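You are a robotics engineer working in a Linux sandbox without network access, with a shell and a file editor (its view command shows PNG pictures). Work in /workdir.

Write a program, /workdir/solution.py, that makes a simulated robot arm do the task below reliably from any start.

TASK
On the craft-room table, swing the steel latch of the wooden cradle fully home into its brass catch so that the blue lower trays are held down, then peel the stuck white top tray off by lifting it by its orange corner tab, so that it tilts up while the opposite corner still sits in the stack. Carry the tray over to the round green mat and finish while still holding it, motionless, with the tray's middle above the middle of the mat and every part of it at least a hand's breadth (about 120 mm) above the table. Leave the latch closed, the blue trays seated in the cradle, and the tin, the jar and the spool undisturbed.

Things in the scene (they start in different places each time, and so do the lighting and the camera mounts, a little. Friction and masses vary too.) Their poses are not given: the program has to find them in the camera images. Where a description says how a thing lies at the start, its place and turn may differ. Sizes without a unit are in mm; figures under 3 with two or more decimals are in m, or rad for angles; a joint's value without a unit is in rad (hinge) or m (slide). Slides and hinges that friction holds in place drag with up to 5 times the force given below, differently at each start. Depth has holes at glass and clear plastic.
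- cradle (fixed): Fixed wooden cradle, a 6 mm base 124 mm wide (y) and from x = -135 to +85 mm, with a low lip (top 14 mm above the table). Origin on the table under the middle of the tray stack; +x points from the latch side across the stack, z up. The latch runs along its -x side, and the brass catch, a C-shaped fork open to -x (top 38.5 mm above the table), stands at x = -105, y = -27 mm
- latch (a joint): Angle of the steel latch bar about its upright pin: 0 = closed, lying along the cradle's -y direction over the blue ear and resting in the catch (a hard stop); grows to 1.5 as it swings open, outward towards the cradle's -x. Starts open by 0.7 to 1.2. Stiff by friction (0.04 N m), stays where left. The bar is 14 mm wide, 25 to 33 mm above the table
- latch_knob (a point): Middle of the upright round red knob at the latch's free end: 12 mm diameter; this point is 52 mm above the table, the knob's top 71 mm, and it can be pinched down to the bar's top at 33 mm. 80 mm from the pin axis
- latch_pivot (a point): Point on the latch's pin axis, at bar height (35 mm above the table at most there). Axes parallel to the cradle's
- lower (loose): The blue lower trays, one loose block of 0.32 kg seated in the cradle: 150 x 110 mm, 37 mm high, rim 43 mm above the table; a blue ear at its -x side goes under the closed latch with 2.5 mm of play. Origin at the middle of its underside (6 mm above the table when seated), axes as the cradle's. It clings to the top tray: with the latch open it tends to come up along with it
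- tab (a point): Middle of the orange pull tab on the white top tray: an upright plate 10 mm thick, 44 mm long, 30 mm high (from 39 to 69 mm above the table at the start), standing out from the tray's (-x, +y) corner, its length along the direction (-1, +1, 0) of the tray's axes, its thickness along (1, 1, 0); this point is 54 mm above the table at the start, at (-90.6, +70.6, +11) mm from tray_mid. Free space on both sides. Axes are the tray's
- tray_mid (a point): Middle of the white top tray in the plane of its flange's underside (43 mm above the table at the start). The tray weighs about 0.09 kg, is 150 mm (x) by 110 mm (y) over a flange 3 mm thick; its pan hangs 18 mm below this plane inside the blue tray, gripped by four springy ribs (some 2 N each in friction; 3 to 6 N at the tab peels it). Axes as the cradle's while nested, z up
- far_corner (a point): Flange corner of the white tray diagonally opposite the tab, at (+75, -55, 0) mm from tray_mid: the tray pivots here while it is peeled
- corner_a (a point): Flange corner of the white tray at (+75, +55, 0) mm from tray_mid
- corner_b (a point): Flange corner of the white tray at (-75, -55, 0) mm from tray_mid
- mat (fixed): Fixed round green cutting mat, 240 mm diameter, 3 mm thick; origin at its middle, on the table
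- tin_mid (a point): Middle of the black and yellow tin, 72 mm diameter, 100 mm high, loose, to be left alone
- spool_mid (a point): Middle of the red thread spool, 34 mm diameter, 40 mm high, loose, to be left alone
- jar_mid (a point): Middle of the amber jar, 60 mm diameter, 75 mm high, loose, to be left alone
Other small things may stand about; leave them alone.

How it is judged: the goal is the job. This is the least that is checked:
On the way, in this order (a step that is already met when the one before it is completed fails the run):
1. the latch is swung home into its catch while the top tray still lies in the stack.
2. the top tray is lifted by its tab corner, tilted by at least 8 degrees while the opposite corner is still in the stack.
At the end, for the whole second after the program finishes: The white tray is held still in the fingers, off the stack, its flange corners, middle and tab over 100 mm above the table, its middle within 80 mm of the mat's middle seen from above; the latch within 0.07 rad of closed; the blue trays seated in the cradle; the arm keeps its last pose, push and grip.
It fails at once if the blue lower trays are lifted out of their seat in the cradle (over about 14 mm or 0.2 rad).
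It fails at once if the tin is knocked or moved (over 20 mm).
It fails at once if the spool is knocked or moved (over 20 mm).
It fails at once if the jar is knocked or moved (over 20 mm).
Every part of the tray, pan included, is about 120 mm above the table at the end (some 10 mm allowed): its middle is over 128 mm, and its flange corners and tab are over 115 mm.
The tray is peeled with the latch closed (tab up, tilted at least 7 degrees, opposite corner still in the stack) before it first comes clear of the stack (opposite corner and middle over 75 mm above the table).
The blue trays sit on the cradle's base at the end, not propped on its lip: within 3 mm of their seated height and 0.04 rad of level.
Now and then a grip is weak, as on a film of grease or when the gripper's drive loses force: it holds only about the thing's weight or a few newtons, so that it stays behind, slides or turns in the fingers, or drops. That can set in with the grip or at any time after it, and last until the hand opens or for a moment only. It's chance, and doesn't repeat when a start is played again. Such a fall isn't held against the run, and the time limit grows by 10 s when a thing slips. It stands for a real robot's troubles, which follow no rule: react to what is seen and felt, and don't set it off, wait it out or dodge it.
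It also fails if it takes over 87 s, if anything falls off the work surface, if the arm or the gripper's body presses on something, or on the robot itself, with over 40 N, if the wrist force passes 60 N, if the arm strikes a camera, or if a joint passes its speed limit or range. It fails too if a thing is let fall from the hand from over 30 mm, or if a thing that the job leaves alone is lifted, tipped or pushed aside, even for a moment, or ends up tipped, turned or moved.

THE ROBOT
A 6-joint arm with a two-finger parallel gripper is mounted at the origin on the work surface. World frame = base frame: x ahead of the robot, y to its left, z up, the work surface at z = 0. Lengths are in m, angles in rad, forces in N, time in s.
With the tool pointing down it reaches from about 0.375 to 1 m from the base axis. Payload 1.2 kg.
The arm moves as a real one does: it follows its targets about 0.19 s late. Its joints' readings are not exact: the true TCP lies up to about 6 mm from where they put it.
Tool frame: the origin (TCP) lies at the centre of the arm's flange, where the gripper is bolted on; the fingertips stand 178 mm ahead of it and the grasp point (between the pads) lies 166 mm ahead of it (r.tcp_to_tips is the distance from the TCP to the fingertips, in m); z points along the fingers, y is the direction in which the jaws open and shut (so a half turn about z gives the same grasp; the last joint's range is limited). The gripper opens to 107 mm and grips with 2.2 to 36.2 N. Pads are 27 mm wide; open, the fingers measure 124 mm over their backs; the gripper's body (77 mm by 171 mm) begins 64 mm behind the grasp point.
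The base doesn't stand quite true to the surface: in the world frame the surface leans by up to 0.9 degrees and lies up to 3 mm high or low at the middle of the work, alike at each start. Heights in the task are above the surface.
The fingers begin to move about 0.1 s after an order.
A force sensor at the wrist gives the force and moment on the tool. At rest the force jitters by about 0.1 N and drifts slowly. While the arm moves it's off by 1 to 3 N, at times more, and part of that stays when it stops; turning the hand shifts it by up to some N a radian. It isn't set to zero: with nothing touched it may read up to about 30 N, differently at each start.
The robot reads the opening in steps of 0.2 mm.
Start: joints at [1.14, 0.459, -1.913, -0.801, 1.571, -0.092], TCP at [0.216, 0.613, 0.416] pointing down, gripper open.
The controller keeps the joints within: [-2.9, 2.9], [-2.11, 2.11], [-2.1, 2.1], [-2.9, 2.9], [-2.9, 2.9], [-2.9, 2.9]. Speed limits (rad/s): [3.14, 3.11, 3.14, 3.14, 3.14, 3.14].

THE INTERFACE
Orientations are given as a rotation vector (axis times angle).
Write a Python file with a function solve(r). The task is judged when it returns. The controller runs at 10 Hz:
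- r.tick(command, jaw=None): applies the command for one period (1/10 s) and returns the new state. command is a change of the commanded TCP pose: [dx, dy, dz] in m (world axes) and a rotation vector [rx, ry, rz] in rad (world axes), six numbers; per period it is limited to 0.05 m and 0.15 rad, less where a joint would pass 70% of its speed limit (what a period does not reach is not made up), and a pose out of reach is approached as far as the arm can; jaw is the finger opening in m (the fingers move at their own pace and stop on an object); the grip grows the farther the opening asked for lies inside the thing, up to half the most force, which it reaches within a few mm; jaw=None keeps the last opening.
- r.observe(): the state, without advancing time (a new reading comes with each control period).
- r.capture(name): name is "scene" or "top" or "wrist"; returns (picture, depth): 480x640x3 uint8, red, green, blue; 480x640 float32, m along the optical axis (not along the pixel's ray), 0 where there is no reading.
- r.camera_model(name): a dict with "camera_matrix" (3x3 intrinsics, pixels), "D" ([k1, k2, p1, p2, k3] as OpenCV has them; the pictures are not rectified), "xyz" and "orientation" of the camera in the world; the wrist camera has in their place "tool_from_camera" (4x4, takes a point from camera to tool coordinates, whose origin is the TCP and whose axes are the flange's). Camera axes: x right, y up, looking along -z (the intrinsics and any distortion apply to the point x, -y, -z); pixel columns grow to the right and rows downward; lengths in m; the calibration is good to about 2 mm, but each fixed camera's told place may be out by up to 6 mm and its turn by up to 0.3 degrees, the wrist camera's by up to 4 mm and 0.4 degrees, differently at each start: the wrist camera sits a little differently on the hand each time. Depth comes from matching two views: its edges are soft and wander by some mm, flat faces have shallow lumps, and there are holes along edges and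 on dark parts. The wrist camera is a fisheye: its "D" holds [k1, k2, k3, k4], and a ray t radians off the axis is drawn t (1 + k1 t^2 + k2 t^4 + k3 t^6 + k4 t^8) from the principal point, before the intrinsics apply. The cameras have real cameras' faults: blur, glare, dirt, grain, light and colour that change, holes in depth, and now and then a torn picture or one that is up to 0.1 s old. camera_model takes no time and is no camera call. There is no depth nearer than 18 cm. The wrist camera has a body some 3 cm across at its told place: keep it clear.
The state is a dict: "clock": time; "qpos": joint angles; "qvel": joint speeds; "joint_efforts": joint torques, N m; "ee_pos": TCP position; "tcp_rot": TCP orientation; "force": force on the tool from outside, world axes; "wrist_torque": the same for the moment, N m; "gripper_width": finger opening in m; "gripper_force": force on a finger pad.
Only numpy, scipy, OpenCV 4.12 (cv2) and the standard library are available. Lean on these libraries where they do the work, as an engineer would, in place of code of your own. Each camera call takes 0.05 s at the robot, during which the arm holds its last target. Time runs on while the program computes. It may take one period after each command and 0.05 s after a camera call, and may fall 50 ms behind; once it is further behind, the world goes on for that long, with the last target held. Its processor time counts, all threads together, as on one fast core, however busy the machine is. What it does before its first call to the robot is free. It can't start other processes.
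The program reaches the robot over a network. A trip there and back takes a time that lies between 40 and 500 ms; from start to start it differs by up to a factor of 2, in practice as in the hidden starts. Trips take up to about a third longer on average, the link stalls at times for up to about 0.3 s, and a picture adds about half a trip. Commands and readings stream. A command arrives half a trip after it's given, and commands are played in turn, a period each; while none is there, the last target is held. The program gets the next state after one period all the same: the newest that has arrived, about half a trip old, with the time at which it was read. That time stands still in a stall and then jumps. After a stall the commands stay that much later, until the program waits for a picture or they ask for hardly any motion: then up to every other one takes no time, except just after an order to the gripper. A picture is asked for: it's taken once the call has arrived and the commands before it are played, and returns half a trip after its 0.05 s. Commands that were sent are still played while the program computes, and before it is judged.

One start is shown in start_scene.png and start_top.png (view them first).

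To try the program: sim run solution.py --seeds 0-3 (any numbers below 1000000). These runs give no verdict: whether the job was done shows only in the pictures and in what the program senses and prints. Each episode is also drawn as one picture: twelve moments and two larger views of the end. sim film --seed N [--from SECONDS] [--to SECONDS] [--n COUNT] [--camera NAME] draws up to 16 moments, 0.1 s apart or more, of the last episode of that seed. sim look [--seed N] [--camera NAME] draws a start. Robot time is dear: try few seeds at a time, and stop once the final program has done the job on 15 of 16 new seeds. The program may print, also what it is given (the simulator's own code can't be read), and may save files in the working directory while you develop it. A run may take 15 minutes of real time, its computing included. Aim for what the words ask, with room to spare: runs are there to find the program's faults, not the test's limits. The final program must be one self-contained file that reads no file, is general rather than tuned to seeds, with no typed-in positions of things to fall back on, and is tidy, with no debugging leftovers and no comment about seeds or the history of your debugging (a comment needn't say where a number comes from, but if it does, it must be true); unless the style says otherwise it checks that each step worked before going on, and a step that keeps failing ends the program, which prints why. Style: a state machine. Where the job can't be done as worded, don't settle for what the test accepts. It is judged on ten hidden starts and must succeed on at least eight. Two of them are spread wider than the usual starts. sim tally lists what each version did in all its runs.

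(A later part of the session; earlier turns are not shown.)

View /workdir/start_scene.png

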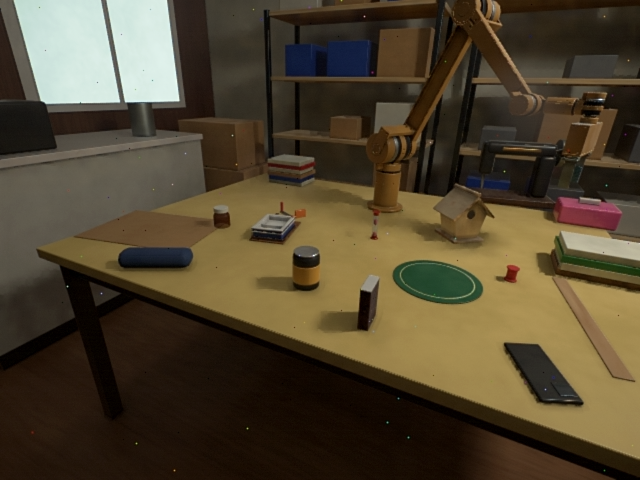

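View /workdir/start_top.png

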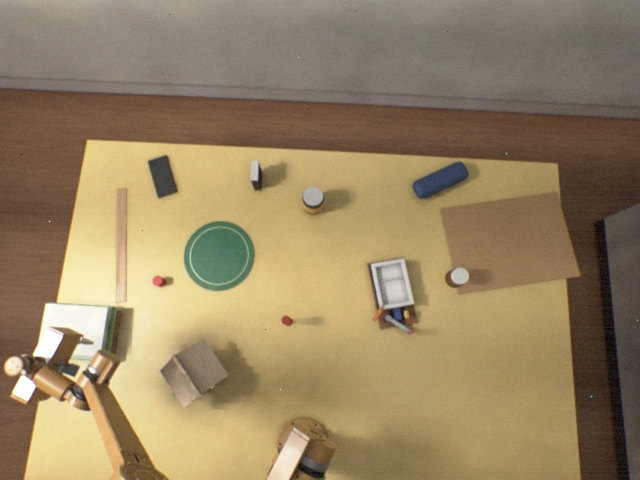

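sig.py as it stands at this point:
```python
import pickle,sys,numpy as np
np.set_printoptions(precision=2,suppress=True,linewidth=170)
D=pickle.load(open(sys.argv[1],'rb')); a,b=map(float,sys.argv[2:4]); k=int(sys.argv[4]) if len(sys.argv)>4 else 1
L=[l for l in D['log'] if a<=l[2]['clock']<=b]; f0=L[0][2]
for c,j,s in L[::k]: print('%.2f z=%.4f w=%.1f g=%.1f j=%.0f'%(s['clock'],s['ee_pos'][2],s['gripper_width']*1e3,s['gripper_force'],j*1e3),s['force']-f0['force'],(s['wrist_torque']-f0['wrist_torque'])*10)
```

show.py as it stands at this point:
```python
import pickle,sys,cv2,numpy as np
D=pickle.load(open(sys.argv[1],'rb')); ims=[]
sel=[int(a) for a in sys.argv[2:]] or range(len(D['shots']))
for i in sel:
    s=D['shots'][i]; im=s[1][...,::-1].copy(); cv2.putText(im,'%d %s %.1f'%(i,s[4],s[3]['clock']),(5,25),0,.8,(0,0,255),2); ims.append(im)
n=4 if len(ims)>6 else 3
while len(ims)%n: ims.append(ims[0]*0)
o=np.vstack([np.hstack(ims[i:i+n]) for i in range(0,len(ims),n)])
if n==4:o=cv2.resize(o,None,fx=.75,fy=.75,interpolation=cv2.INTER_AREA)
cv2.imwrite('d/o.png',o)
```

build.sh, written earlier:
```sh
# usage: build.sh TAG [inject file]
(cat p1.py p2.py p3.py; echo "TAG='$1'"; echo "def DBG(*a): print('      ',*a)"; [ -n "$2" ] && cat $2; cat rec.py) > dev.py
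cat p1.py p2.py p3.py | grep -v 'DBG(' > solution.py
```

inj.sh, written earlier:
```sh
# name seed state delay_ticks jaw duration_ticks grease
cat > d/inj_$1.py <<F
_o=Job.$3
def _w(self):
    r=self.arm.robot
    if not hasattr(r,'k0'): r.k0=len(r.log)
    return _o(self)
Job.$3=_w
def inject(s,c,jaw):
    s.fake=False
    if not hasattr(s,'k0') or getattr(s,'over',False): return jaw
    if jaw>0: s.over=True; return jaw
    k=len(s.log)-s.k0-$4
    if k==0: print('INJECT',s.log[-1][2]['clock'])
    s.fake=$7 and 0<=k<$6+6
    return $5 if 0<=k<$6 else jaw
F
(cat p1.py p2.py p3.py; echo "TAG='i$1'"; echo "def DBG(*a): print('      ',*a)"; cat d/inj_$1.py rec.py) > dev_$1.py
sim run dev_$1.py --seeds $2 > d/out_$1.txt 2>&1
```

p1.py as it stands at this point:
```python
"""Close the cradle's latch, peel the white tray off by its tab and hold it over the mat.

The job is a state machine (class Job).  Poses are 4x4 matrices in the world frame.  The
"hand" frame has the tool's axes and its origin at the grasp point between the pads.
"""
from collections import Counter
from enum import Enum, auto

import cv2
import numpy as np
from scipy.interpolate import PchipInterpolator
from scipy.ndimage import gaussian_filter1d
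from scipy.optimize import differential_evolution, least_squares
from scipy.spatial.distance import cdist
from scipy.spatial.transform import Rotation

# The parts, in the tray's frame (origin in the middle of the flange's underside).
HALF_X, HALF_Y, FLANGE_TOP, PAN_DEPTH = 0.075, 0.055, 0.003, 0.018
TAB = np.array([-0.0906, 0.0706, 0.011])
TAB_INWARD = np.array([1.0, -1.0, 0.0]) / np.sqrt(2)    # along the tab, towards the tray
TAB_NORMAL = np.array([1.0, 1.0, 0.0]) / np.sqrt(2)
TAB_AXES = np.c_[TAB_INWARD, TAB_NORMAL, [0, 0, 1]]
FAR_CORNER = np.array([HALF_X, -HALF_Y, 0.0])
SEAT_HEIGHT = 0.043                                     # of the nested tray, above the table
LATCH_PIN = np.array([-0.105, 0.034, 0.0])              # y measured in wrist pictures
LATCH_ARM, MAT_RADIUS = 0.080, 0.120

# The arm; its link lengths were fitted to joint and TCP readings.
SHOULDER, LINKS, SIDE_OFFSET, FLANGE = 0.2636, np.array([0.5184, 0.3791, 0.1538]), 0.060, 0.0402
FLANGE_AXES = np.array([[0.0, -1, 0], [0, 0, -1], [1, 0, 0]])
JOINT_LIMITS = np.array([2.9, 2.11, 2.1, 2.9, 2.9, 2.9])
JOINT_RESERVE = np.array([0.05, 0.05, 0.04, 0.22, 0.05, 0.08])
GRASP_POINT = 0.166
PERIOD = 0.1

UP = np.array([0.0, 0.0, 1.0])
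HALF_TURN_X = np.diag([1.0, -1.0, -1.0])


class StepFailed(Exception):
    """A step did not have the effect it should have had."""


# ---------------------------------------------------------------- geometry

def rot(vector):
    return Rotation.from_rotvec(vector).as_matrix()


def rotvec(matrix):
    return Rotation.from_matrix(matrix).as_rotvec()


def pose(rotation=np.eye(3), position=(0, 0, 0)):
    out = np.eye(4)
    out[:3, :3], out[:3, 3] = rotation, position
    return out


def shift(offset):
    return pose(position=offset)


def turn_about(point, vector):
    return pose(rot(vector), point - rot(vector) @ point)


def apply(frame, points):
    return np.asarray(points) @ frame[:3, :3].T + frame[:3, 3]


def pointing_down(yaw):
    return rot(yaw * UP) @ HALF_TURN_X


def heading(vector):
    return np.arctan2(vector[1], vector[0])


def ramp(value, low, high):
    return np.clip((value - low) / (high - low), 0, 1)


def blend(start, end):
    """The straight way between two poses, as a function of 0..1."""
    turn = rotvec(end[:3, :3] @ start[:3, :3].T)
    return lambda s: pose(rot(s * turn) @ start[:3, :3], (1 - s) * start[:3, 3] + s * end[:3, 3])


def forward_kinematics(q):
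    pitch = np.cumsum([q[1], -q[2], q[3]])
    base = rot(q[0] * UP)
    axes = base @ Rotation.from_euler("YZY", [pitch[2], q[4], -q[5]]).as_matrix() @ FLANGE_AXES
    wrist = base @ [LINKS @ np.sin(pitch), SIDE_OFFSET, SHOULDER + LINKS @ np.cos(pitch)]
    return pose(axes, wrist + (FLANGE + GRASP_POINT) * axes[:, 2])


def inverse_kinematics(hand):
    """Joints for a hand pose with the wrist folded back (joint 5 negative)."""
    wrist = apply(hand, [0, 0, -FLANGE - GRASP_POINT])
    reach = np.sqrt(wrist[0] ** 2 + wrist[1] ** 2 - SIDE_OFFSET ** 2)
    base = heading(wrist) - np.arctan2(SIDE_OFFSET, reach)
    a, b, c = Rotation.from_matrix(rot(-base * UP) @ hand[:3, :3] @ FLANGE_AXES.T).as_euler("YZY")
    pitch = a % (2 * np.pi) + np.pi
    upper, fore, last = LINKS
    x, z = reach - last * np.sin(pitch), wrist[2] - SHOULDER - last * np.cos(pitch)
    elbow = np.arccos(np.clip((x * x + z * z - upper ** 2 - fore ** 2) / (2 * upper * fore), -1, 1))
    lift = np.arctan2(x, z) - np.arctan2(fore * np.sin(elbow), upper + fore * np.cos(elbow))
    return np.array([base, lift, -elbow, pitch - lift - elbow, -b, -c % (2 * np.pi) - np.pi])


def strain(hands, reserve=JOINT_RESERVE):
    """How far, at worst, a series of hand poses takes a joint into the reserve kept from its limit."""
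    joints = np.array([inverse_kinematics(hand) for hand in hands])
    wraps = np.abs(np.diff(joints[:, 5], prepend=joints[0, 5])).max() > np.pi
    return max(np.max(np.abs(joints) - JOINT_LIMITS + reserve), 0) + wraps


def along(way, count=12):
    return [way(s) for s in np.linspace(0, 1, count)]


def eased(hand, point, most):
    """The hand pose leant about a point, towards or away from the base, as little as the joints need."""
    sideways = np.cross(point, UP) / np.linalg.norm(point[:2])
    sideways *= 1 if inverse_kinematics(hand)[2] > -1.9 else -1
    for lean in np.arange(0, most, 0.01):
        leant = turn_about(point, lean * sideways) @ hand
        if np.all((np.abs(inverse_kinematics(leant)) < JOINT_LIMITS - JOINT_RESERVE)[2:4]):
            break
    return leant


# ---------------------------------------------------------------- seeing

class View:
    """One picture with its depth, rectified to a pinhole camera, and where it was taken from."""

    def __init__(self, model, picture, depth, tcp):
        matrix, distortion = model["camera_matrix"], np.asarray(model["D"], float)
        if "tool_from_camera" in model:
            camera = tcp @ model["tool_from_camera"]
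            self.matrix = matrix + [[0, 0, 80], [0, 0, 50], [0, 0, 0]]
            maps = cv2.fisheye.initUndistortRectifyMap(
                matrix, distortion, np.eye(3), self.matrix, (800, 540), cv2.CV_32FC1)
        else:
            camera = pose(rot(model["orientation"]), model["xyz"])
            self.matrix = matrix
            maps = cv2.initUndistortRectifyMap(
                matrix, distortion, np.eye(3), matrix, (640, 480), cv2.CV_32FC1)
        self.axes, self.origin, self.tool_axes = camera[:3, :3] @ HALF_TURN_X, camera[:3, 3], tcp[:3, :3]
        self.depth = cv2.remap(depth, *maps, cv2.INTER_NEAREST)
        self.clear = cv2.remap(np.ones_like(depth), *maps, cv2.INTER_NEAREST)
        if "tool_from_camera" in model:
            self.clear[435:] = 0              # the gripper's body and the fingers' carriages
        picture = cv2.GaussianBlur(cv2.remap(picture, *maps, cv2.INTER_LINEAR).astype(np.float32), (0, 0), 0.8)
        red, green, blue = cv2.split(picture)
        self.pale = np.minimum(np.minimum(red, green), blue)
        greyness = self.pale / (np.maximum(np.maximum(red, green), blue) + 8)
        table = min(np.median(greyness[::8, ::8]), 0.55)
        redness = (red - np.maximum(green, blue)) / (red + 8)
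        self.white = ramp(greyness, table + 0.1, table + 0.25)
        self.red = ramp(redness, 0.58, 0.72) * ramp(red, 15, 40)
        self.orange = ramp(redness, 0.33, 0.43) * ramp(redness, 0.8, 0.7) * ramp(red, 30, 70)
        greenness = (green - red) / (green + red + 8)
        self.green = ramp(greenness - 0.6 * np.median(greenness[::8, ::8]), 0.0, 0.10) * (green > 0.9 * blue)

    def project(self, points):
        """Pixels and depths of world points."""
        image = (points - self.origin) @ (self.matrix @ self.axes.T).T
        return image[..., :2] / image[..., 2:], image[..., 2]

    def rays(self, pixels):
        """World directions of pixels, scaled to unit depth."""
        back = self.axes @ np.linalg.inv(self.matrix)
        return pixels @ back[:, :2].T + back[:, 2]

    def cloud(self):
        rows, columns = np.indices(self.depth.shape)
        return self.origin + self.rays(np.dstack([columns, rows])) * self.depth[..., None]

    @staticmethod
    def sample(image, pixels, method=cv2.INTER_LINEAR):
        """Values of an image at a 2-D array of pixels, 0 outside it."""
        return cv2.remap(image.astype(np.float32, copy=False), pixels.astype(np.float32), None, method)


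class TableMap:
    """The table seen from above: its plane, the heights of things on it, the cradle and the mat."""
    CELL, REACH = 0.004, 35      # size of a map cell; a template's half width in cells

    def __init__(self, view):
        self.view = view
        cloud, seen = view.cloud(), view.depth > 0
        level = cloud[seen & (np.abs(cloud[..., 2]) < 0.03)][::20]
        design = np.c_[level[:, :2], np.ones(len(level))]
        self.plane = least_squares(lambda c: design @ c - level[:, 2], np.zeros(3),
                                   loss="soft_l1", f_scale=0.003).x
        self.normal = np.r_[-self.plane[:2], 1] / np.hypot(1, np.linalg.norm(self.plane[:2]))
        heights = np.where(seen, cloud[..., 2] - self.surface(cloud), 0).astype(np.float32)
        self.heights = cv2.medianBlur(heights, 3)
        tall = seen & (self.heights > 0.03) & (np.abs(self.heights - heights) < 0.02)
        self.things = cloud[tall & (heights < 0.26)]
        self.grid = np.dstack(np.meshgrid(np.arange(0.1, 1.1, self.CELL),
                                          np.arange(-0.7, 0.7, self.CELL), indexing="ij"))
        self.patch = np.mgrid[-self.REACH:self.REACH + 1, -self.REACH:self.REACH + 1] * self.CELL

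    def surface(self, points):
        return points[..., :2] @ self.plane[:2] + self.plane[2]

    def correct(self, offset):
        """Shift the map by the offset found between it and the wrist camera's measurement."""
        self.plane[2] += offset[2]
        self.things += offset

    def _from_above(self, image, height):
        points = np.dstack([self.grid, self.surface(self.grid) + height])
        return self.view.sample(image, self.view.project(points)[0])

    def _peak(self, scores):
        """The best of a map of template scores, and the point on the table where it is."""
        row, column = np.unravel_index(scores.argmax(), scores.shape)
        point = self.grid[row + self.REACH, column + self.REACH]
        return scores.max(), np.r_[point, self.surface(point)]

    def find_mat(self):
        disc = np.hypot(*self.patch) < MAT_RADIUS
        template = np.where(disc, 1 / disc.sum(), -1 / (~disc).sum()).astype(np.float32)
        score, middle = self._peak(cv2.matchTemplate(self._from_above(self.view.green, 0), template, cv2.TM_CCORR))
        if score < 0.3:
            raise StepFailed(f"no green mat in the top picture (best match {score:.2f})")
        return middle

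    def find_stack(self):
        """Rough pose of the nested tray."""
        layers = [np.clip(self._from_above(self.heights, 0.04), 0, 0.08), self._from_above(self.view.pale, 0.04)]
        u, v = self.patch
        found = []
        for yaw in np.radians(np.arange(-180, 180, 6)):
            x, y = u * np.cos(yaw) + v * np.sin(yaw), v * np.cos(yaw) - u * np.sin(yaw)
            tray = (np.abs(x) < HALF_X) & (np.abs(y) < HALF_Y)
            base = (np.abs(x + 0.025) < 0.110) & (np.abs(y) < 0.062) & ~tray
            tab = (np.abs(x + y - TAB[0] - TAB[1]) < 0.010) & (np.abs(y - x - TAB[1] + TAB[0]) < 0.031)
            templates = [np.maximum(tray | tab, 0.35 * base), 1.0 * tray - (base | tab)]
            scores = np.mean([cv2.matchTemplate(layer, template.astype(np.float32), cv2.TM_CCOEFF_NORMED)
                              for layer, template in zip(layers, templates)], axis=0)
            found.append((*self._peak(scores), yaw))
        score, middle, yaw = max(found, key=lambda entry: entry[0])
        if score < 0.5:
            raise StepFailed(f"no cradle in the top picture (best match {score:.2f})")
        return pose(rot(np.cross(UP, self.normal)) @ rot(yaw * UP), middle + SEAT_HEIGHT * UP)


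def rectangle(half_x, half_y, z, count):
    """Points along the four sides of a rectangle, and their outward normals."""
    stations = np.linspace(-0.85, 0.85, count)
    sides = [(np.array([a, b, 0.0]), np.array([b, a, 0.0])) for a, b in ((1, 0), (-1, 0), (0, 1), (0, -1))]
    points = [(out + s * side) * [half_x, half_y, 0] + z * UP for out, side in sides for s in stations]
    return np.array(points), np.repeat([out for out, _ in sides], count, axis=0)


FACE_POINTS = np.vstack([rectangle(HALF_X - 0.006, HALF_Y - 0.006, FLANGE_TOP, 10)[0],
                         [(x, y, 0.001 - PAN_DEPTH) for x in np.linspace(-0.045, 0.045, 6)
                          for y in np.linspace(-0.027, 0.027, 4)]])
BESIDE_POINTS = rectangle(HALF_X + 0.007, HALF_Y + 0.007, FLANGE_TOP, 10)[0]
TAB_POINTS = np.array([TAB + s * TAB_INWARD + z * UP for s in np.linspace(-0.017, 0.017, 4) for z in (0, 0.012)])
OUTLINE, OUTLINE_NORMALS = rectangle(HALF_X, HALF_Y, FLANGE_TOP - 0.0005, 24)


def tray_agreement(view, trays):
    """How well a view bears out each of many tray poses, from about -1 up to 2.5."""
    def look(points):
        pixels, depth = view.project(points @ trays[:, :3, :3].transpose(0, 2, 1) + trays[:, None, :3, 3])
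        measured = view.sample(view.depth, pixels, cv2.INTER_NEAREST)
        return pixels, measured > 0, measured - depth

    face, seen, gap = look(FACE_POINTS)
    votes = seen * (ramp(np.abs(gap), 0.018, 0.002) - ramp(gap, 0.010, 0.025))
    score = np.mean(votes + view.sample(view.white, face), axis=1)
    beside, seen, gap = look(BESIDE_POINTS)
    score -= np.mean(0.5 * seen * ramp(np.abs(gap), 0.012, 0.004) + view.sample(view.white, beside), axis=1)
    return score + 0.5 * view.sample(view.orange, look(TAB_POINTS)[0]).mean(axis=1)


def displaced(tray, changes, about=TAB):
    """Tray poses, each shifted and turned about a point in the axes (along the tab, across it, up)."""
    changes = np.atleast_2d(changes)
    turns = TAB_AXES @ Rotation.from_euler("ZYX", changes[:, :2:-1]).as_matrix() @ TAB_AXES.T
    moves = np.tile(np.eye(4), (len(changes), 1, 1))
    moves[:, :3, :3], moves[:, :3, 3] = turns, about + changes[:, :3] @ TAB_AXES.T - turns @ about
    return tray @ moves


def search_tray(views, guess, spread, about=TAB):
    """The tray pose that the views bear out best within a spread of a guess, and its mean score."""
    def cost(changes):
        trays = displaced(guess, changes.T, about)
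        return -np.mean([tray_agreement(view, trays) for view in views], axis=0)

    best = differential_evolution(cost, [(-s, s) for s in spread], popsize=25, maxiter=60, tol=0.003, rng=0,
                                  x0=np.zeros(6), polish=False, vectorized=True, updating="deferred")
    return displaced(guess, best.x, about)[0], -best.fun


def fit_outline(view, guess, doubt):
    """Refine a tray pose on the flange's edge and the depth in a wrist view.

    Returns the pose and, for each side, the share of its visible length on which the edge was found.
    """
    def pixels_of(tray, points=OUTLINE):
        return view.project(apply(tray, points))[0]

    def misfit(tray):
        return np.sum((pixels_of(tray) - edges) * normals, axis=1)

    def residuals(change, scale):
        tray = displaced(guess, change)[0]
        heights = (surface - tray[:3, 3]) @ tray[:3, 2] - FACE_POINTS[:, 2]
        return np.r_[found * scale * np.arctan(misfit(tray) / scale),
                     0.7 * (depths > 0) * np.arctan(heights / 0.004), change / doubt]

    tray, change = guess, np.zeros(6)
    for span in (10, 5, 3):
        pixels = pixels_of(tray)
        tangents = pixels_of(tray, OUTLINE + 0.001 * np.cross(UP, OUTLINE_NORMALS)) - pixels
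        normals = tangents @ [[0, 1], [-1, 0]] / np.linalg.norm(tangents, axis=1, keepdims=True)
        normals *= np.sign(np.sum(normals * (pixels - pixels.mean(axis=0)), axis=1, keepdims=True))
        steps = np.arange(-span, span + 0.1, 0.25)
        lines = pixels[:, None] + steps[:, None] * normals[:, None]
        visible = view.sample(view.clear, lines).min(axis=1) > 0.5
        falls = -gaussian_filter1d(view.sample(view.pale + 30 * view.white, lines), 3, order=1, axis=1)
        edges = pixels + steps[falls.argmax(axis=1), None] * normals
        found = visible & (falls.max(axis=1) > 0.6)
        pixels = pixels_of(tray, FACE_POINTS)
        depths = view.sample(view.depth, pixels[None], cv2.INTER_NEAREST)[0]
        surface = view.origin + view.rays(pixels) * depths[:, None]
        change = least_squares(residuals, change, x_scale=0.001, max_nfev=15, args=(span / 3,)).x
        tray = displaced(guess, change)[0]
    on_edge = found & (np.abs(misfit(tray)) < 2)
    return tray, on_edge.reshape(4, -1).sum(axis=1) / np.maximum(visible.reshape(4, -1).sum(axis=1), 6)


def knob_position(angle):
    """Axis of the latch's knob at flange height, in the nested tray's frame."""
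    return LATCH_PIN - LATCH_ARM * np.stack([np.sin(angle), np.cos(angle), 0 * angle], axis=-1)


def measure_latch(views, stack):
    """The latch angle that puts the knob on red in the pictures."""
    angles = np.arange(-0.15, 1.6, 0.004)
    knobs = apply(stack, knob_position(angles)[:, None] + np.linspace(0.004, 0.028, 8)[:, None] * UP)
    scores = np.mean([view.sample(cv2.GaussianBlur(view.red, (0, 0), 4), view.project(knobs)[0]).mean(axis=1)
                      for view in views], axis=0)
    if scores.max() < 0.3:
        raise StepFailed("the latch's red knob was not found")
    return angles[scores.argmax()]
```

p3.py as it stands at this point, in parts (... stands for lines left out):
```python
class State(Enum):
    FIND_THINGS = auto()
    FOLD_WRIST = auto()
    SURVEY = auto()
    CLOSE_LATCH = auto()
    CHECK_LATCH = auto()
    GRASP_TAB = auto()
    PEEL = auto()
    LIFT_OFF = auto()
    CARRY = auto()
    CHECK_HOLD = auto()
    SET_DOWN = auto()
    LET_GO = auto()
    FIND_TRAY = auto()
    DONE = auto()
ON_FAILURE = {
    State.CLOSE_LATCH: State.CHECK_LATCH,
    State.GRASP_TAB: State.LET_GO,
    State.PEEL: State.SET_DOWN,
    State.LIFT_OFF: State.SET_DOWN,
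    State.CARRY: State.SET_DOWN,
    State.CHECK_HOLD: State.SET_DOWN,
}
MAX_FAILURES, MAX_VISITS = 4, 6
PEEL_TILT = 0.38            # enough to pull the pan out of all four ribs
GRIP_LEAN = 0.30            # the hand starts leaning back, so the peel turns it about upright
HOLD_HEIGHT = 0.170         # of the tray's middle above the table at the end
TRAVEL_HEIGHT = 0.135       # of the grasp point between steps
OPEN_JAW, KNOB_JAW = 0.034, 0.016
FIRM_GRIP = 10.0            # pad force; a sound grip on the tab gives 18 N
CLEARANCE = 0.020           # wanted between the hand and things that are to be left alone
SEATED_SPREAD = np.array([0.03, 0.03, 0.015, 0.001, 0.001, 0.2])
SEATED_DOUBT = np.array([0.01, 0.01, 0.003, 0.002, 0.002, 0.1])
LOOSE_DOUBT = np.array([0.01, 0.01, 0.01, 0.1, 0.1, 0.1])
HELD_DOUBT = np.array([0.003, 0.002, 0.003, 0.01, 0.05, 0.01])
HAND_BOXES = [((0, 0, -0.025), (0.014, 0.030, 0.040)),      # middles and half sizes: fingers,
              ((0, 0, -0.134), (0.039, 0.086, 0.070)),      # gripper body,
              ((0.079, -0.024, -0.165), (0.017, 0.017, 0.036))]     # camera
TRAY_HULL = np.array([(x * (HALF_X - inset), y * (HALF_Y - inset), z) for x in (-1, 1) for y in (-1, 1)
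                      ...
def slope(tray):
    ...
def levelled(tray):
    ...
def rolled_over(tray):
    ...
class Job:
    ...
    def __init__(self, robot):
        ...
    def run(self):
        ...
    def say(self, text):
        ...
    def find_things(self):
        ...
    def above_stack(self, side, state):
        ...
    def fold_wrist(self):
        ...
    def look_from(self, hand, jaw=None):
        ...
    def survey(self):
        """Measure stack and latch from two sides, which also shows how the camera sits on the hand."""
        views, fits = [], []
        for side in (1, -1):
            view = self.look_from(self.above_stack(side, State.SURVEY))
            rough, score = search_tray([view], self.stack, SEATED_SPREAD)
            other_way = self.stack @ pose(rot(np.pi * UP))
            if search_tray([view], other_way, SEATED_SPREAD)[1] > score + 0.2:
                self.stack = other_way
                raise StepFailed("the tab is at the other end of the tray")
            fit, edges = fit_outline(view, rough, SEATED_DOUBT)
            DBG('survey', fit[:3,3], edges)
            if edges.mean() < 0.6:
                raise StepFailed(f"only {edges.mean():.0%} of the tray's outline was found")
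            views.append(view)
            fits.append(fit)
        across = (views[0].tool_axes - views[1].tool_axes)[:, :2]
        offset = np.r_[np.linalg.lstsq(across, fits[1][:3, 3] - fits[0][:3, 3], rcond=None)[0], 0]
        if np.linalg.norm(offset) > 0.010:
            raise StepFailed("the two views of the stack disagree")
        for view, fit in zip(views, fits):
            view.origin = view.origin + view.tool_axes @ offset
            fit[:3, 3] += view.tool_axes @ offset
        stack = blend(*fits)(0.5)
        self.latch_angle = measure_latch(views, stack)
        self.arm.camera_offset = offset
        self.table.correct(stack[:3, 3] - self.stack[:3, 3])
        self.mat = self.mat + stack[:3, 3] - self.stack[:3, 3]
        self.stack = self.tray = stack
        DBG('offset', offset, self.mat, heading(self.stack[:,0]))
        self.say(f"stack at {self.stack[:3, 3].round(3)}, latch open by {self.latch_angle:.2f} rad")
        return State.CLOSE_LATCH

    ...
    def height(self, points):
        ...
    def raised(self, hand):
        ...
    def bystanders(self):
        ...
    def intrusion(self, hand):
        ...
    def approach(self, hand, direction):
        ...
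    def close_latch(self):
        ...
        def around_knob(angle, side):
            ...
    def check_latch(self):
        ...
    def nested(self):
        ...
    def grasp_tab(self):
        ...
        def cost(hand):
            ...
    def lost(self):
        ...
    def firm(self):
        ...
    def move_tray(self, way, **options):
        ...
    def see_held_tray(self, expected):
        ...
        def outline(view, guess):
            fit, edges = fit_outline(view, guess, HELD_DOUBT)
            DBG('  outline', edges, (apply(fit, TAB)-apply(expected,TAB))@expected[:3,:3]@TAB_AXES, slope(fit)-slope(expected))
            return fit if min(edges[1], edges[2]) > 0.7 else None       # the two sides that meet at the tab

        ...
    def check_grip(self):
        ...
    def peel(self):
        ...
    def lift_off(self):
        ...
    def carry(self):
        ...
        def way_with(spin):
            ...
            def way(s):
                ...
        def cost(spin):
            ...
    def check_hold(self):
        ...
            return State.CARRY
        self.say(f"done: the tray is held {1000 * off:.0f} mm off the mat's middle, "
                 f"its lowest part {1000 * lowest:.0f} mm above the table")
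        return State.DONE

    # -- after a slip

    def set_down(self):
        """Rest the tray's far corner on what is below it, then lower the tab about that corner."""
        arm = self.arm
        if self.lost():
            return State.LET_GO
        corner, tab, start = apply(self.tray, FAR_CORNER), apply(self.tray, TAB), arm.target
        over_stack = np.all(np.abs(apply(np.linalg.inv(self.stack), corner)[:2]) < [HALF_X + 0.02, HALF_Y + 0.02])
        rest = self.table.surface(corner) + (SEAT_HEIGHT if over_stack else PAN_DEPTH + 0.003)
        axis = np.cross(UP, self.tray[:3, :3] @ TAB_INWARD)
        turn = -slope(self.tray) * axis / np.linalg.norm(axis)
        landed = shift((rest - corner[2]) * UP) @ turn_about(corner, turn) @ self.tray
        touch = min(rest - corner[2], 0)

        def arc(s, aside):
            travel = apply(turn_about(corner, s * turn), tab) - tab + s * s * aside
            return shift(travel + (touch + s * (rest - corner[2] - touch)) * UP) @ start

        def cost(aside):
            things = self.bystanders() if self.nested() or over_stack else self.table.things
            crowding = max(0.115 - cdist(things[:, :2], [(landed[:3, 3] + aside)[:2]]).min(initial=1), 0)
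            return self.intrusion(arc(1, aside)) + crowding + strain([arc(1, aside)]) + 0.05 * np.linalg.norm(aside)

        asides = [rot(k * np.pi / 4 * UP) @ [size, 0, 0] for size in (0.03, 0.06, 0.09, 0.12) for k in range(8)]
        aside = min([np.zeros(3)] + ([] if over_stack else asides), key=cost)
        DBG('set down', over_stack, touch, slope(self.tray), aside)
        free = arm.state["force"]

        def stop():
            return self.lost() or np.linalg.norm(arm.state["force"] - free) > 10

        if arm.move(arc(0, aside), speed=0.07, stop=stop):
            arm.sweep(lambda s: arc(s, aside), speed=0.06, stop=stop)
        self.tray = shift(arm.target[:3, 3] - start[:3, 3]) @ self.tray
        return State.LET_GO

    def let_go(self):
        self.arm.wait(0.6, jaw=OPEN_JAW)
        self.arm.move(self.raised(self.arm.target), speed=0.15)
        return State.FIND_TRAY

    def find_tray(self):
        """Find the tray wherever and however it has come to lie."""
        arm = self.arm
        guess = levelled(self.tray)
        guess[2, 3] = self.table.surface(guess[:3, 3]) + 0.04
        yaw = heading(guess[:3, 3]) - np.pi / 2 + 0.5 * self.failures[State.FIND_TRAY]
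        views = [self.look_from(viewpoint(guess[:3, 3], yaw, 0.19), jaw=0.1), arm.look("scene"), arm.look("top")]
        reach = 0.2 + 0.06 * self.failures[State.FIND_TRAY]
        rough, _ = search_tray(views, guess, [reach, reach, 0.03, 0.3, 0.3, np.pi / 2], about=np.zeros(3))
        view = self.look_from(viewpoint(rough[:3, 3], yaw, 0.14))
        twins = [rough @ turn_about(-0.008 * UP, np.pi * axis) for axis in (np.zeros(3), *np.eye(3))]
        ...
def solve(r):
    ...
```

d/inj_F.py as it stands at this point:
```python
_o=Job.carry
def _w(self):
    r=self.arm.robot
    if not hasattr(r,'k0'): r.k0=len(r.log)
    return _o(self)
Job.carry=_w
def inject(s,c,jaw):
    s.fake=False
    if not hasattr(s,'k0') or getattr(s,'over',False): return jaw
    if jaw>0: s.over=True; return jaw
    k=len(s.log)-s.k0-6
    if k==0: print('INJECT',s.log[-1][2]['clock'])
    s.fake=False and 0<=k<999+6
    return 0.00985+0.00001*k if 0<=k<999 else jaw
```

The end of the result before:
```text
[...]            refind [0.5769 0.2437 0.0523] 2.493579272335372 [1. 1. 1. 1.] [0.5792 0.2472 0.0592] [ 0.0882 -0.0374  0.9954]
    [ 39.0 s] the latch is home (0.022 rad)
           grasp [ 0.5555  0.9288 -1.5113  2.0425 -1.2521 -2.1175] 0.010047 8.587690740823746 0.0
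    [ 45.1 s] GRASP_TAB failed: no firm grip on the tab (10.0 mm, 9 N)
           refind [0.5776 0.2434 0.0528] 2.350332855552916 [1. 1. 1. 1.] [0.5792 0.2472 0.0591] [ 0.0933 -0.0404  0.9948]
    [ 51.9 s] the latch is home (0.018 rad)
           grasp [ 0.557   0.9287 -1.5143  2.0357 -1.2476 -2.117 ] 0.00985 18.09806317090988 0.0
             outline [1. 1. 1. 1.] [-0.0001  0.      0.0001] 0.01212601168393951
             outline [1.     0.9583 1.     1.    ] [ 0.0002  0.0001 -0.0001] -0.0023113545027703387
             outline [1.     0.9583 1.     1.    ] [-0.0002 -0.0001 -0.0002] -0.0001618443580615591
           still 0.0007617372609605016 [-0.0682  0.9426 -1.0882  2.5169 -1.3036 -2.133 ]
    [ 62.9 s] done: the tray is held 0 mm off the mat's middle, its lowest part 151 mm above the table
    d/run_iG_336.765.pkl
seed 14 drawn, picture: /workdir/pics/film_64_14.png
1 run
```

```bash
cd /workdir; python3 sig.py d/run_iF_339.970.pkl 35.5 41; python3 show.py d/run_iF_339.970.pkl 5 6 7 8 9 10; sim film --seed 13 --from 35.5 --to 41 --n 12 --camera wrist
```

View /workdir/d/o.png

```text
35.54 z=0.3098 w=9.8 g=18.1 j=0 [0. 0. 0.] [0. 0. 0.]
35.64 z=0.3164 w=9.8 g=18.1 j=0 [-0.02  0.52  0.32] [ 0.71  0.38 -0.12]
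35.74 z=0.3236 w=9.8 g=18.1 j=0 [-0.02 -0.49  1.09] [0.5  0.13 0.12]
35.84 z=0.3311 w=9.8 g=18.1 j=0 [1.2  0.36 0.98] [ 0.13 -0.27  0.15]
35.94 z=0.3374 w=10.0 g=5.2 j=0 [ 0.2  -0.38 -1.46] [-0.06 -0.49  0.32]
36.04 z=0.3399 w=10.0 g=4.8 j=0 [ 1.4  -0.99 -0.94] [-0.13 -0.39  0.51]
36.14 z=0.3406 w=10.0 g=4.4 j=0 [ 1.96 -1.28 -0.13] [-0.75 -1.02  0.38]
36.24 z=0.3406 w=10.0 g=4.1 j=0 [ 0.1  -1.09 -0.41] [-0.29 -0.62  0.58]
36.34 z=0.3402 w=10.0 g=3.7 j=0 [ 0.87 -0.43 -0.69] [-0.08 -0.66  0.49]
36.44 z=0.3399 w=10.0 g=3.4 j=0 [ 0.8  -0.47 -0.52] [-0.1  -0.62  0.59]
36.78 z=0.3400 w=10.0 g=2.9 j=0 [ 0.73 -0.57 -0.34] [-0.49 -0.65  0.41]
36.88 z=0.3400 w=10.0 g=2.6 j=0 [ 0.77 -0.47 -0.52] [-0.48 -0.62  0.49]
36.98 z=0.3395 w=10.0 g=2.4 j=0 [ 0.46 -0.28  0.47] [-1.5  -0.75  0.12]
37.08 z=0.3372 w=10.0 g=1.9 j=0 [ 0.28 -0.9   0.44] [-1.35 -1.43  0.53]
37.18 z=0.3324 w=10.0 g=1.6 j=0 [ 0.39 -0.8   0.19] [-1.2  -1.27  0.31]
37.28 z=0.3261 w=10.0 g=1.2 j=0 [ 0.62 -0.19  0.59] [-1.   -1.52  0.38]
37.38 z=0.3192 w=10.0 g=1.0 j=0 [ 0.36 -1.22 -0.24] [-1.08 -1.3   0.56]
37.48 z=0.3122 w=10.0 g=1.0 j=0 [ 0.49 -1.11 -0.46] [-0.96 -1.32  0.41]
37.58 z=0.3053 w=10.0 g=1.0 j=0 [ 0.36 -0.13  0.99] [-0.97 -1.36  0.4 ]
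37.68 z=0.2985 w=10.0 g=1.2 j=0 [ 1.03 -0.77 -0.04] [-1.07 -1.26  0.36]
37.78 z=0.2915 w=10.0 g=1.4 j=0 [ 0.4  -0.67  0.42] [-1.18 -1.44  0.64]
37.88 z=0.2846 w=10.0 g=1.6 j=0 [ 0.51 -1.    0.96] [-1.18 -1.64  0.59]
37.98 z=0.2777 w=10.0 g=1.9 j=0 [ 0.6  -0.1   0.16] [-1.18 -1.85  0.57]
38.08 z=0.2707 w=10.0 g=2.2 j=0 [-0.18 -0.74  0.85] [-1.15 -1.67  0.58]
38.18 z=0.2638 w=10.0 g=2.6 j=0 [ 0.57 -0.85  0.17] [-1.41 -1.86  0.57]
38.28 z=0.2568 w=10.0 g=2.9 j=0 [ 0.58 -0.74  0.4 ] [-1.26 -1.86  0.46]
38.38 z=0.2498 w=10.2 g=3.3 j=0 [ 0.76 -0.62  0.32] [-1.17 -2.01  0.49]
38.48 z=0.2429 w=10.2 g=3.6 j=0 [0.11 0.26 1.78] [-0.92 -1.88  0.58]
38.58 z=0.2359 w=10.2 g=2.4 j=0 [0.94 0.41 1.93] [-0.66 -1.91  1.33]
38.68 z=0.2291 w=10.2 g=1.9 j=0 [-0.18 -0.33  3.02] [-0.97 -0.82  0.17]
38.78 z=0.2221 w=10.0 g=1.2 j=0 [ 0.96 -0.44  2.89] [ 0.18 -0.99  0.63]
38.88 z=0.2149 w=10.2 g=1.0 j=0 [1.06 0.03 2.28] [ 0.44 -1.32  1.06]
38.98 z=0.2079 w=10.2 g=1.2 j=0 [ 1.18 -0.2   1.46] [-0.54 -1.9   1.06]
39.08 z=0.2010 w=10.2 g=1.5 j=0 [ 1.57 -0.01  1.79] [-1.09 -2.22  1.11]
39.18 z=0.1941 w=10.2 g=0.1 j=0 [ 0.12 -0.09  0.82] [-0.98 -1.23  0.62]
39.28 z=0.1876 w=10.2 g=1.8 j=0 [1.43 0.08 3.93] [-2.05 -2.91  1.24]
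39.37 z=0.1853 w=10.2 g=15.2 j=0 [-0.66  4.87 30.51] [-4.35 -4.12  1.08]
39.37 z=0.1853 w=10.2 g=15.2 j=34 [-0.66  4.87 30.51] [-4.35 -4.12  1.08]
39.58 z=0.1847 w=10.2 g=28.1 j=34 [-3.88  5.52 56.31] [-12.86  -2.98  -0.4 ]
39.68 z=0.1847 w=10.2 g=29.1 j=34 [-4.9   5.26 58.72] [-14.71  -2.28  -0.77]
39.78 z=0.1847 w=11.2 g=29.5 j=34 [-4.78  5.18 58.8 ] [-14.83  -2.58  -0.6 ]
39.88 z=0.1847 w=11.2 g=29.6 j=34 [-4.69  4.87 59.1 ] [-14.9   -2.68  -0.55]
39.98 z=0.1847 w=11.2 g=29.6 j=34 [-4.69  5.   58.85] [-14.99  -2.6   -0.58]
40.08 z=0.1846 w=11.2 g=29.6 j=34 [-4.75  5.09 59.  ] [-14.97  -2.61  -0.62]
40.18 z=0.1847 w=11.2 g=29.6 j=34 [-4.7   5.17 58.98] [-14.96  -2.51  -0.61]
40.28 z=0.1847 w=11.2 g=29.6 j=34 [-4.75  5.01 59.11] [-15.1   -2.57  -0.67]
40.38 z=0.1848 w=11.4 g=24.5 j=34 [-2.92  4.23 48.81] [-12.6   -3.68  -0.13]
40.48 z=0.1851 w=23.6 g=13.4 j=34 [16.59  8.56 26.89] [  3.91 -32.97   8.74]
40.58 z=0.1877 w=32.7 g=0.0 j=34 [ 0.29 -0.73  1.18] [-0.96 -0.97  0.4 ]
40.68 z=0.1960 w=33.9 g=0.0 j=34 [ 1.23 -0.77  0.19] [-0.76 -1.09  0.35]
40.78 z=0.2099 w=33.9 g=0.0 j=34 [ 0.52 -1.21 -0.85] [-0.78 -1.19  0.74]
40.88 z=0.2248 w=34.1 g=0.1 j=34 [ 1.64 -0.83  1.56] [-0.92 -1.16  0.39]
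40.98 z=0.2391 w=34.1 g=0.0 j=34 [ 1.89 -0.48 -0.  ] [-0.72 -1.21  0.54]
picture: /workdir/pics/part_1_13.png
```

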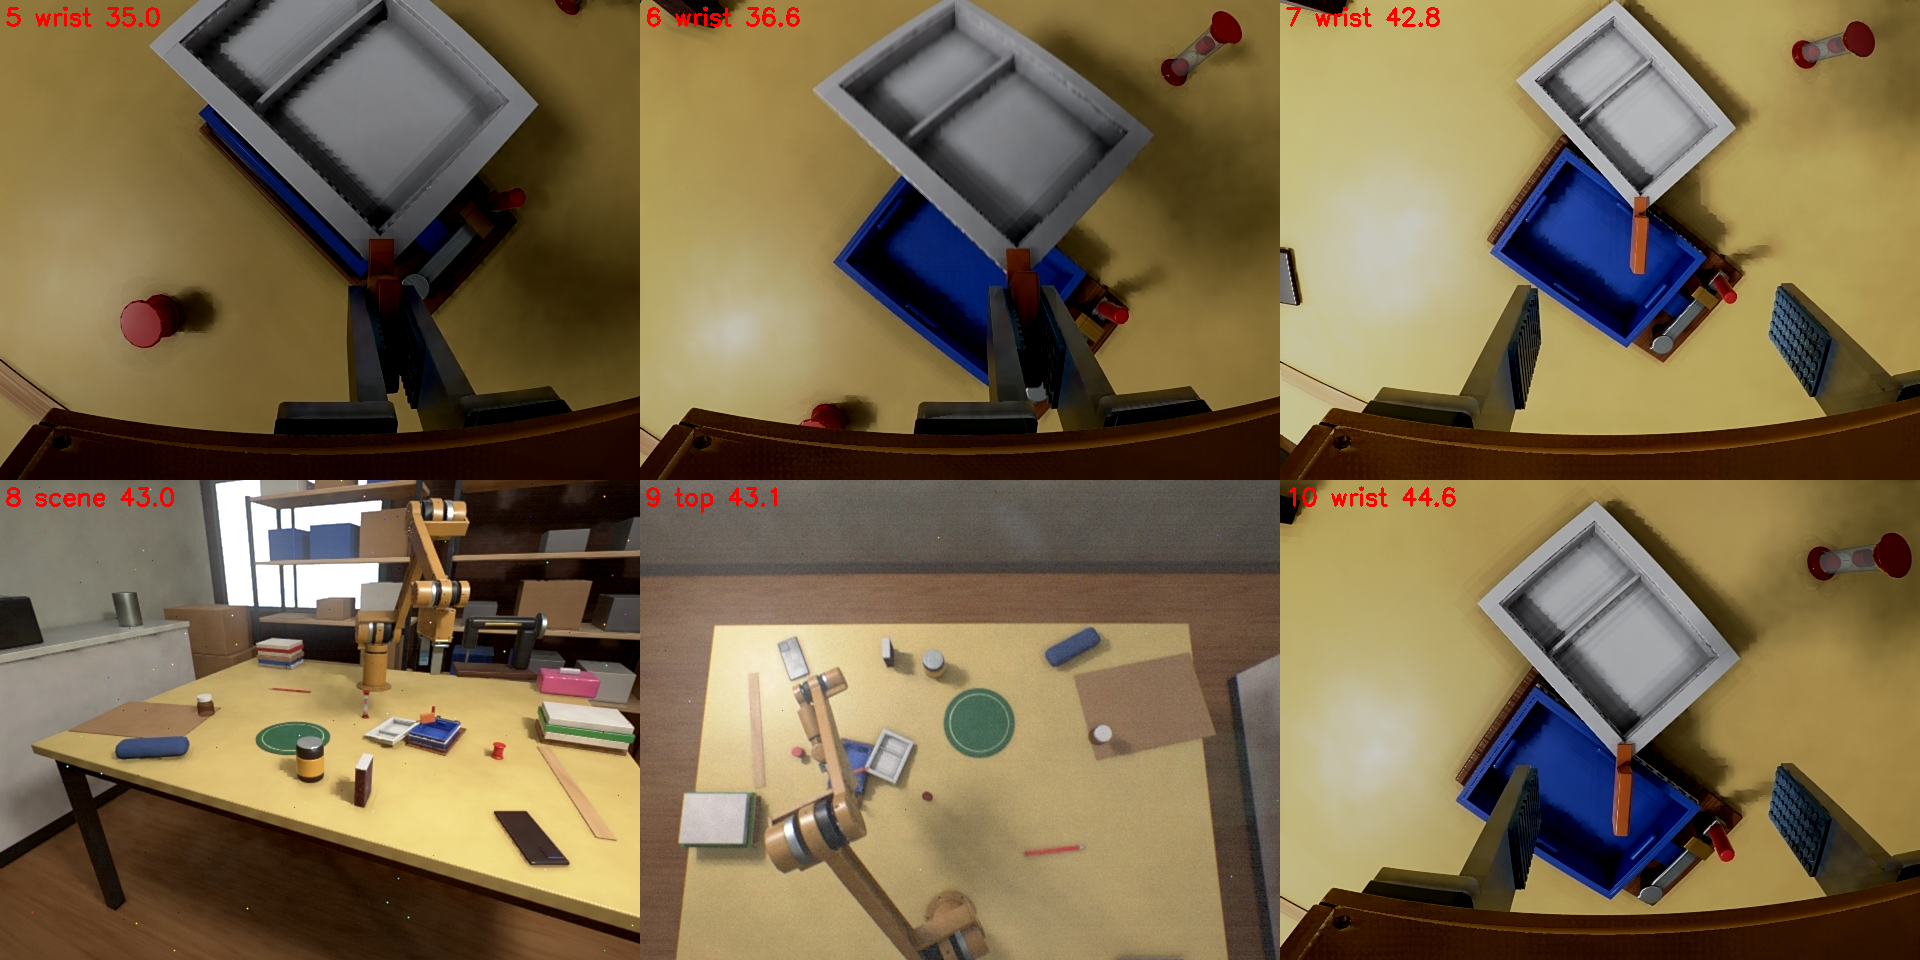

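```bash
cd /workdir; python3 sig.py d/run_iG_336.765.pkl 43.4 45.3 | cut -c1-40; python3 - <<'E'
s=open('p1.py').read()
def rep(a,b):
    global s
    assert a in s,a
    s=s.replace(a,b)
def between(a,b,new):
    global s
    i=s.index(a); j=s.index(b,i); s=s[:i]+new+s[j:]
rep("    return tray, on_edge.reshape(4, -1).sum(axis=1) / np.maximum(visible.reshape(4, -1).sum(axis=1), 6)","    return tray, on_edge.sum() / max(visible.sum(), 40)")
rep("Returns the pose and, for each side, the share of its visible length on which the edge was found.","Returns the pose and the share of the visible outline on which the edge was found,\n    which is low as well if little of the outline is visible.")
open('p1.py','w').write(s)
s=open('p3.py').read()
s=s.replace("edges.mean()","edges")
rep("return fit if min(edges[1], edges[2]) > 0.7 else None       # the two sides that meet at the tab","return fit if edges > 0.8 else None")
between("    def set_down","    def let_go",'''    def set_down(self):
        """Put the tray back into the stack if it has not left it, else on a free part of the table."""
        arm = self.arm
        if self.lost():
            return State.LET_GO
        start, tab, corner = arm.target, apply(self.tray, TAB), apply(self.tray, FAR_CORNER)
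        inward = rot(heading(self.tray[:3, :3] @ TAB_NORMAL) * UP) @ [0, -np.sign(self.grip[2, 2] * -1), 0]
        span, reach = np.linalg.norm(corner - tab), (corner - tab) @ inward
        rest = SEAT_HEIGHT if self.nested() else PAN_DEPTH + 0.003
        # The fingers stop a little above where the tab lies at rest, whatever the tray does.
        drop = max(min(self.height(tab), self.height(start[:3, 3])) - rest - TAB[2] - 0.008, 0)

        def lowered(depth, aside):
            """The hand moves back as it sinks, so that the far corner stays where it touches down."""
            above = self.height(tab) - depth - rest
            back = max(np.sqrt(max(span ** 2 - above ** 2, 0)) - reach, 0) * ramp(depth, 0, 0.02)
            return shift(aside - depth * UP - back * inward) @ start

        def cost(aside):
            hand = lowered(drop, aside)
            footprint = hand[:2, 3] + np.outer([0, 0.08, 0.15], inward[:2])
            crowding = max(0.10 - cdist(self.table.things[:, :2], footprint).min(), 0)
            return (self.intrusion(hand) + crowding + strain([hand, lowered(0, aside)])
                    + 0.04 * np.linalg.norm(aside) + 0.02 * np.linalg.norm(footprint[2] - self.mat[:2]))

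        asides = [np.zeros(3)]
        if not self.nested():
            asides += [rot(k * np.pi / 6 * UP) @ [size, 0, 0] for size in (0.05, 0.1, 0.16, 0.24) for k in range(12)]
        aside, free = min(asides, key=cost), arm.state["force"]
        DBG('set down', self.nested(), drop, slope(self.tray), aside, cost(aside), inward)
        rise = np.clip(0.085 - self.height(corner), 0, 0.06) * aside.any()

        def stop():
            return self.lost() or np.linalg.norm(arm.state["force"] - free) > 8

        slow = max(drop - 0.02, 0)
        for way, speed in ((blend(start, lowered(-rise, 0 * aside)), 0.1),
                           (lambda s: lowered(-rise, s * aside), 0.12),
                           (lambda s: lowered(s * (slow + rise) - rise, aside), 0.12),
                           (lambda s: lowered(slow + s * (drop - slow), aside), 0.025)):
            if not arm.sweep(way, speed=speed, stop=stop):
                break
        self.tray = shift(arm.target[:3, 3] - start[:3, 3]) @ self.tray
        return State.LET_GO

''')
rep("        inward = rot(heading(self.tray[:3, :3] @ TAB_NORMAL) * UP) @ [0, -np.sign(self.grip[2, 2] * -1), 0]\n",
    "        inward = rot(heading(start[:3, :3] @ self.first_grip[:3, :3].T @ TAB_INWARD) * UP)[:, 0]\n")
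open('p3.py','w').write(s)
E
sh build.sh c
sh inj.sh F 13 carry 6 "0.00985+0.00001*k" 999 False; sh inj.sh H 15 carry 8 "0.00985+0.00001*k" 999 True; sh inj.sh I 16 lift_off 0 "0.00987+0.00001*k" 999 True; cat d/out_[FHI].txt | grep -v survey
```

```text
43.43 z=0.2125 w=34.1 g=0.0 j=34 [0. 0. 
43.53 z=0.2125 w=34.1 g=0.0 j=34 [-0.2  
43.63 z=0.2124 w=34.1 g=0.0 j=0 [-0.28  
43.73 z=0.2124 w=31.5 g=0.0 j=0 [-0.4   
43.83 z=0.2124 w=14.6 g=0.0 j=0 [-0.12 -
43.93 z=0.2124 w=9.8 g=18.1 j=0 [-0.14 -
44.03 z=0.2124 w=9.8 g=18.1 j=0 [-0.24 -
44.13 z=0.2123 w=10.0 g=8.7 j=0 [-0.21 -
44.23 z=0.2124 w=10.0 g=8.6 j=0 [-0.25 -
44.33 z=0.2124 w=10.0 g=8.6 j=0 [-0.07 -
44.43 z=0.2123 w=10.0 g=8.6 j=0 [-0.28 -
44.53 z=0.2124 w=10.0 g=8.6 j=0 [-0.   -
44.63 z=0.2123 w=10.0 g=8.6 j=0 [-0.22 -
44.73 z=0.2124 w=10.0 g=8.6 j=0 [-0.04 -
44.83 z=0.2123 w=10.0 g=8.6 j=0 [-0.05 -
44.93 z=0.2123 w=10.0 g=8.6 j=0 [-0.25  
45.03 z=0.2124 w=10.0 g=8.6 j=0 [-0.18  
45.13 z=0.2123 w=10.0 g=8.6 j=0 [-0.32 -
45.23 z=0.2123 w=10.0 g=8.6 j=34 [-0.1  
seed 13: ran (67.16 s, 1.84 s of it while the program computed)
  peaks (forces smoothed over 0.04 s; joint_speed as a share of its limit): {'wrist_N': 8.93, 'joint_speed': 0.39}
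  printed:
           offset [-0.0008 -0.002   0.    ] [ 0.6136 -0.0915  0.0004] -0.20726682225698956
    [ 13.4 s] stack at [0.47  0.328 0.048], latch open by 0.76 rad
           push -1 -0.068 7.58483447199617 0.0
    [ 24.2 s] the latch is home (0.010 rad)
           grasp [ 0.8033  1.0929 -1.2188  2.4662 -1.2874 -1.336 ] 0.00985 18.072929978370667 0.0
             outline 0.9846153846153847 [-0.0009  0.0006 -0.0007] -0.0070266367474237645
    [ 32.7 s] peeled to 21 degrees
             outline 0.9846153846153847 [0.0002 0.     0.    ] 0.00014485007366551918
    INJECT 35.5417
             outline 0.6507936507936508 [-0.0049  0.0012  0.0011] -0.11263349057972909
             wide 1.2865879971948158 [-0.0004  0.004  -0.0034] 0.7233637685958092
             outline 0.96875 [-0.0025  0.0013  0.0016] 0.7299388665426694
    [ 37.1 s] CARRY failed: the tray turned 0.72 rad and slid 5 mm in the fingers
           set down False 0.13638312086534285 0.730599037679307 [-0.24  0.    0.  ] 0.019675427866061714 [ 0.4492 -0.8934  0.    ]
           refind [0.2085 0.3466 0.021 ] 2.4999354827513027 0.9895833333333334 [0.2048 0.3438 0.025 ] [-0.0099  0.0028  0.9999]
    [ 52.3 s] the latch is home (0.022 rad)
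           grasp [ 1.2893  0.977  -1.7038  2.1589 -1.3084 -1.1299] 0.00985 18.08743804693222 0.0
             outline 0.9846153846153847 [-0.0009  0.0006 -0.0005] -0.006555755655758286
             outline 1.0 [ 0.0004  0.     -0.0005] 0.006709021011566225
             outline 1.0 [-0.0001 -0.0002  0.0002] -0.0014131273204004268
           still 0.0004001112665383 [ 0.0304  0.9308 -1.1718  2.593  -1.2778 -1.6038]
    [ 65.8 s] done: the tray is held 0 mm off the mat's middle, its lowest part 151 mm above the table
    d/run_iF_339.970.pkl
seed 13 drawn, picture: /workdir/pics/film_65_13.png
1 run
seed 15: ran (64.47 s, 2.07 s of it while the program computed)
  peaks (forces smoothed over 0.04 s; joint_speed as a share of its limit): {'wrist_N': 9.04, 'joint_speed': 0.41}
  printed:
           offset [-0.0001  0.0043  0.    ] [0.5371 0.0475 0.0031] -0.4029787609507584
    [ 11.9 s] stack at [ 0.585 -0.228  0.043], latch open by 1.09 rad
           push -1 -0.07200000000000001 7.874640291936519 0.0
    [ 23.6 s] the latch is home (-0.002 rad)
           grasp [-0.2638  0.9419 -1.5006  2.0985 -1.34   -2.2377] 0.00985 18.097194135189056 0.0
             outline 0.9848484848484849 [ 0.0003  0.0004 -0.0004] 0.005796216076812799
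    [ 32.3 s] peeled to 22 degrees
             outline 0.9848484848484849 [ 0.0001 -0.0005 -0.0004] -0.0025921294213231507
    INJECT 35.4583
             outline 0.18461538461538463 [-0.0029  0.0021  0.0001] -0.03314115446942613
             wide 1.2190713917744762 [-0.0125  0.0051 -0.0175] 0.8955557662162044
             outline 0.875 [-0.0127  0.0059 -0.0055] 0.9183856483054365
    [ 38.2 s] CARRY failed: the tray turned 0.92 rad and slid 17 mm in the fingers
           set down False 0.13390969855939744 0.9176369419151076 [0. 0. 0.] 0.0011073112674906491 [ 0.4394 -0.8983  0.    ]
           refind [0.5079 0.1474 0.0162] 2.476064845586353 1.0 [0.5056 0.1493 0.0251] [ 0.0104 -0.0311  0.9995]
    [ 51.6 s] the latch is home (-0.006 rad)
           grasp [ 0.5059  0.9704 -1.6185  2.0796 -1.2439 -1.7519] 0.00985 18.086223900318146 0.0
             outline 0.9848484848484849 [ 0.0001  0.     -0.0003] 0.003547518054448475
             outline 0.9545454545454546 [ 0.0002 -0.0001 -0.0008] -0.004609656166947449
             outline 0.9545454545454546 [-0.0002 -0.0001 -0.0002] -0.0016528913933055974
           still 0.0003287911221461076 [ 0.2913  0.7544 -1.546   2.3573 -1.2714 -1.7518]
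    [ 63.1 s] done: the tray is held 0 mm off the mat's middle, its lowest part 150 mm above the table
    d/run_iH_313.092.pkl
seed 15 drawn, picture: /workdir/pics/film_66_15.png
1 run
seed 16: ran (63.21 s, 1.48 s of it while the program computed)
  peaks (forces smoothed over 0.04 s; joint_speed as a share of its limit): {'wrist_N': 8.4, 'joint_speed': 0.4}
  printed:
           offset [0.002  0.0009 0.    ] [ 0.7021 -0.0691  0.0011] -0.13163382054144704
    [ 12.2 s] stack at [0.526 0.259 0.047], latch open by 0.99 rad
           push -1 -0.068 7.403042269329072 0.0
    [ 23.5 s] the latch is home (0.010 rad)
           grasp [ 0.6484  1.044  -1.3167  2.3524 -1.2781 -1.5764] 0.00985 18.088957965373993 0.0
             outline 0.9850746268656716 [-0.0002  0.0004 -0.0005] 0.002058675854999026
    [ 32.2 s] peeled to 22 degrees
    INJECT 32.025
             outline 0.373134328358209 [-0.001  -0.0047  0.0015] -0.015680039073488677
             wide 1.2913158645885605 [ 0.0031 -0.0007 -0.0135] 0.5160075550826803
             outline 0.9791666666666666 [-0.0016  0.0004 -0.0001] 0.5401083214039978
    [ 34.9 s] LIFT_OFF failed: the tray turned 0.54 rad and slid 3 mm in the fingers
           set down False 0.0971707750660678 0.5402913354319208 [-0.24  0.    0.  ] 0.03868560329229654 [ 0.6086 -0.7935  0.    ]
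           refind [0.3506 0.3023 0.0279] 2.4731344845435714 0.9895833333333334 [0.3483 0.3037 0.0398] [ 0.2256 -0.0245  0.9739]
    [ 49.1 s] the latch is home (-0.010 rad)
           grasp [ 1.049   0.9788 -1.7048  2.0023 -1.0726 -1.3245] 0.00985 18.099479377269745 0.0
             outline 0.9850746268656716 [-0.0007  0.0004 -0.0013] -0.006124517765147816
             outline 0.9852941176470589 [-0.      0.0002 -0.0002] 0.002034095697188208
             outline 0.9850746268656716 [ 0.0001 -0.0001  0.0001] -0.0016598712551978401
           still 0.0005643234165012001 [ 0.0382  0.9877 -0.9983  2.621  -1.2953 -1.9313]
    [ 61.9 s] done: the tray is held 0 mm off the mat's middle, its lowest part 151 mm above the table
    d/run_iI_316.557.pkl
seed 16 drawn, picture: /workdir/pics/film_67_16.png
1 run
```

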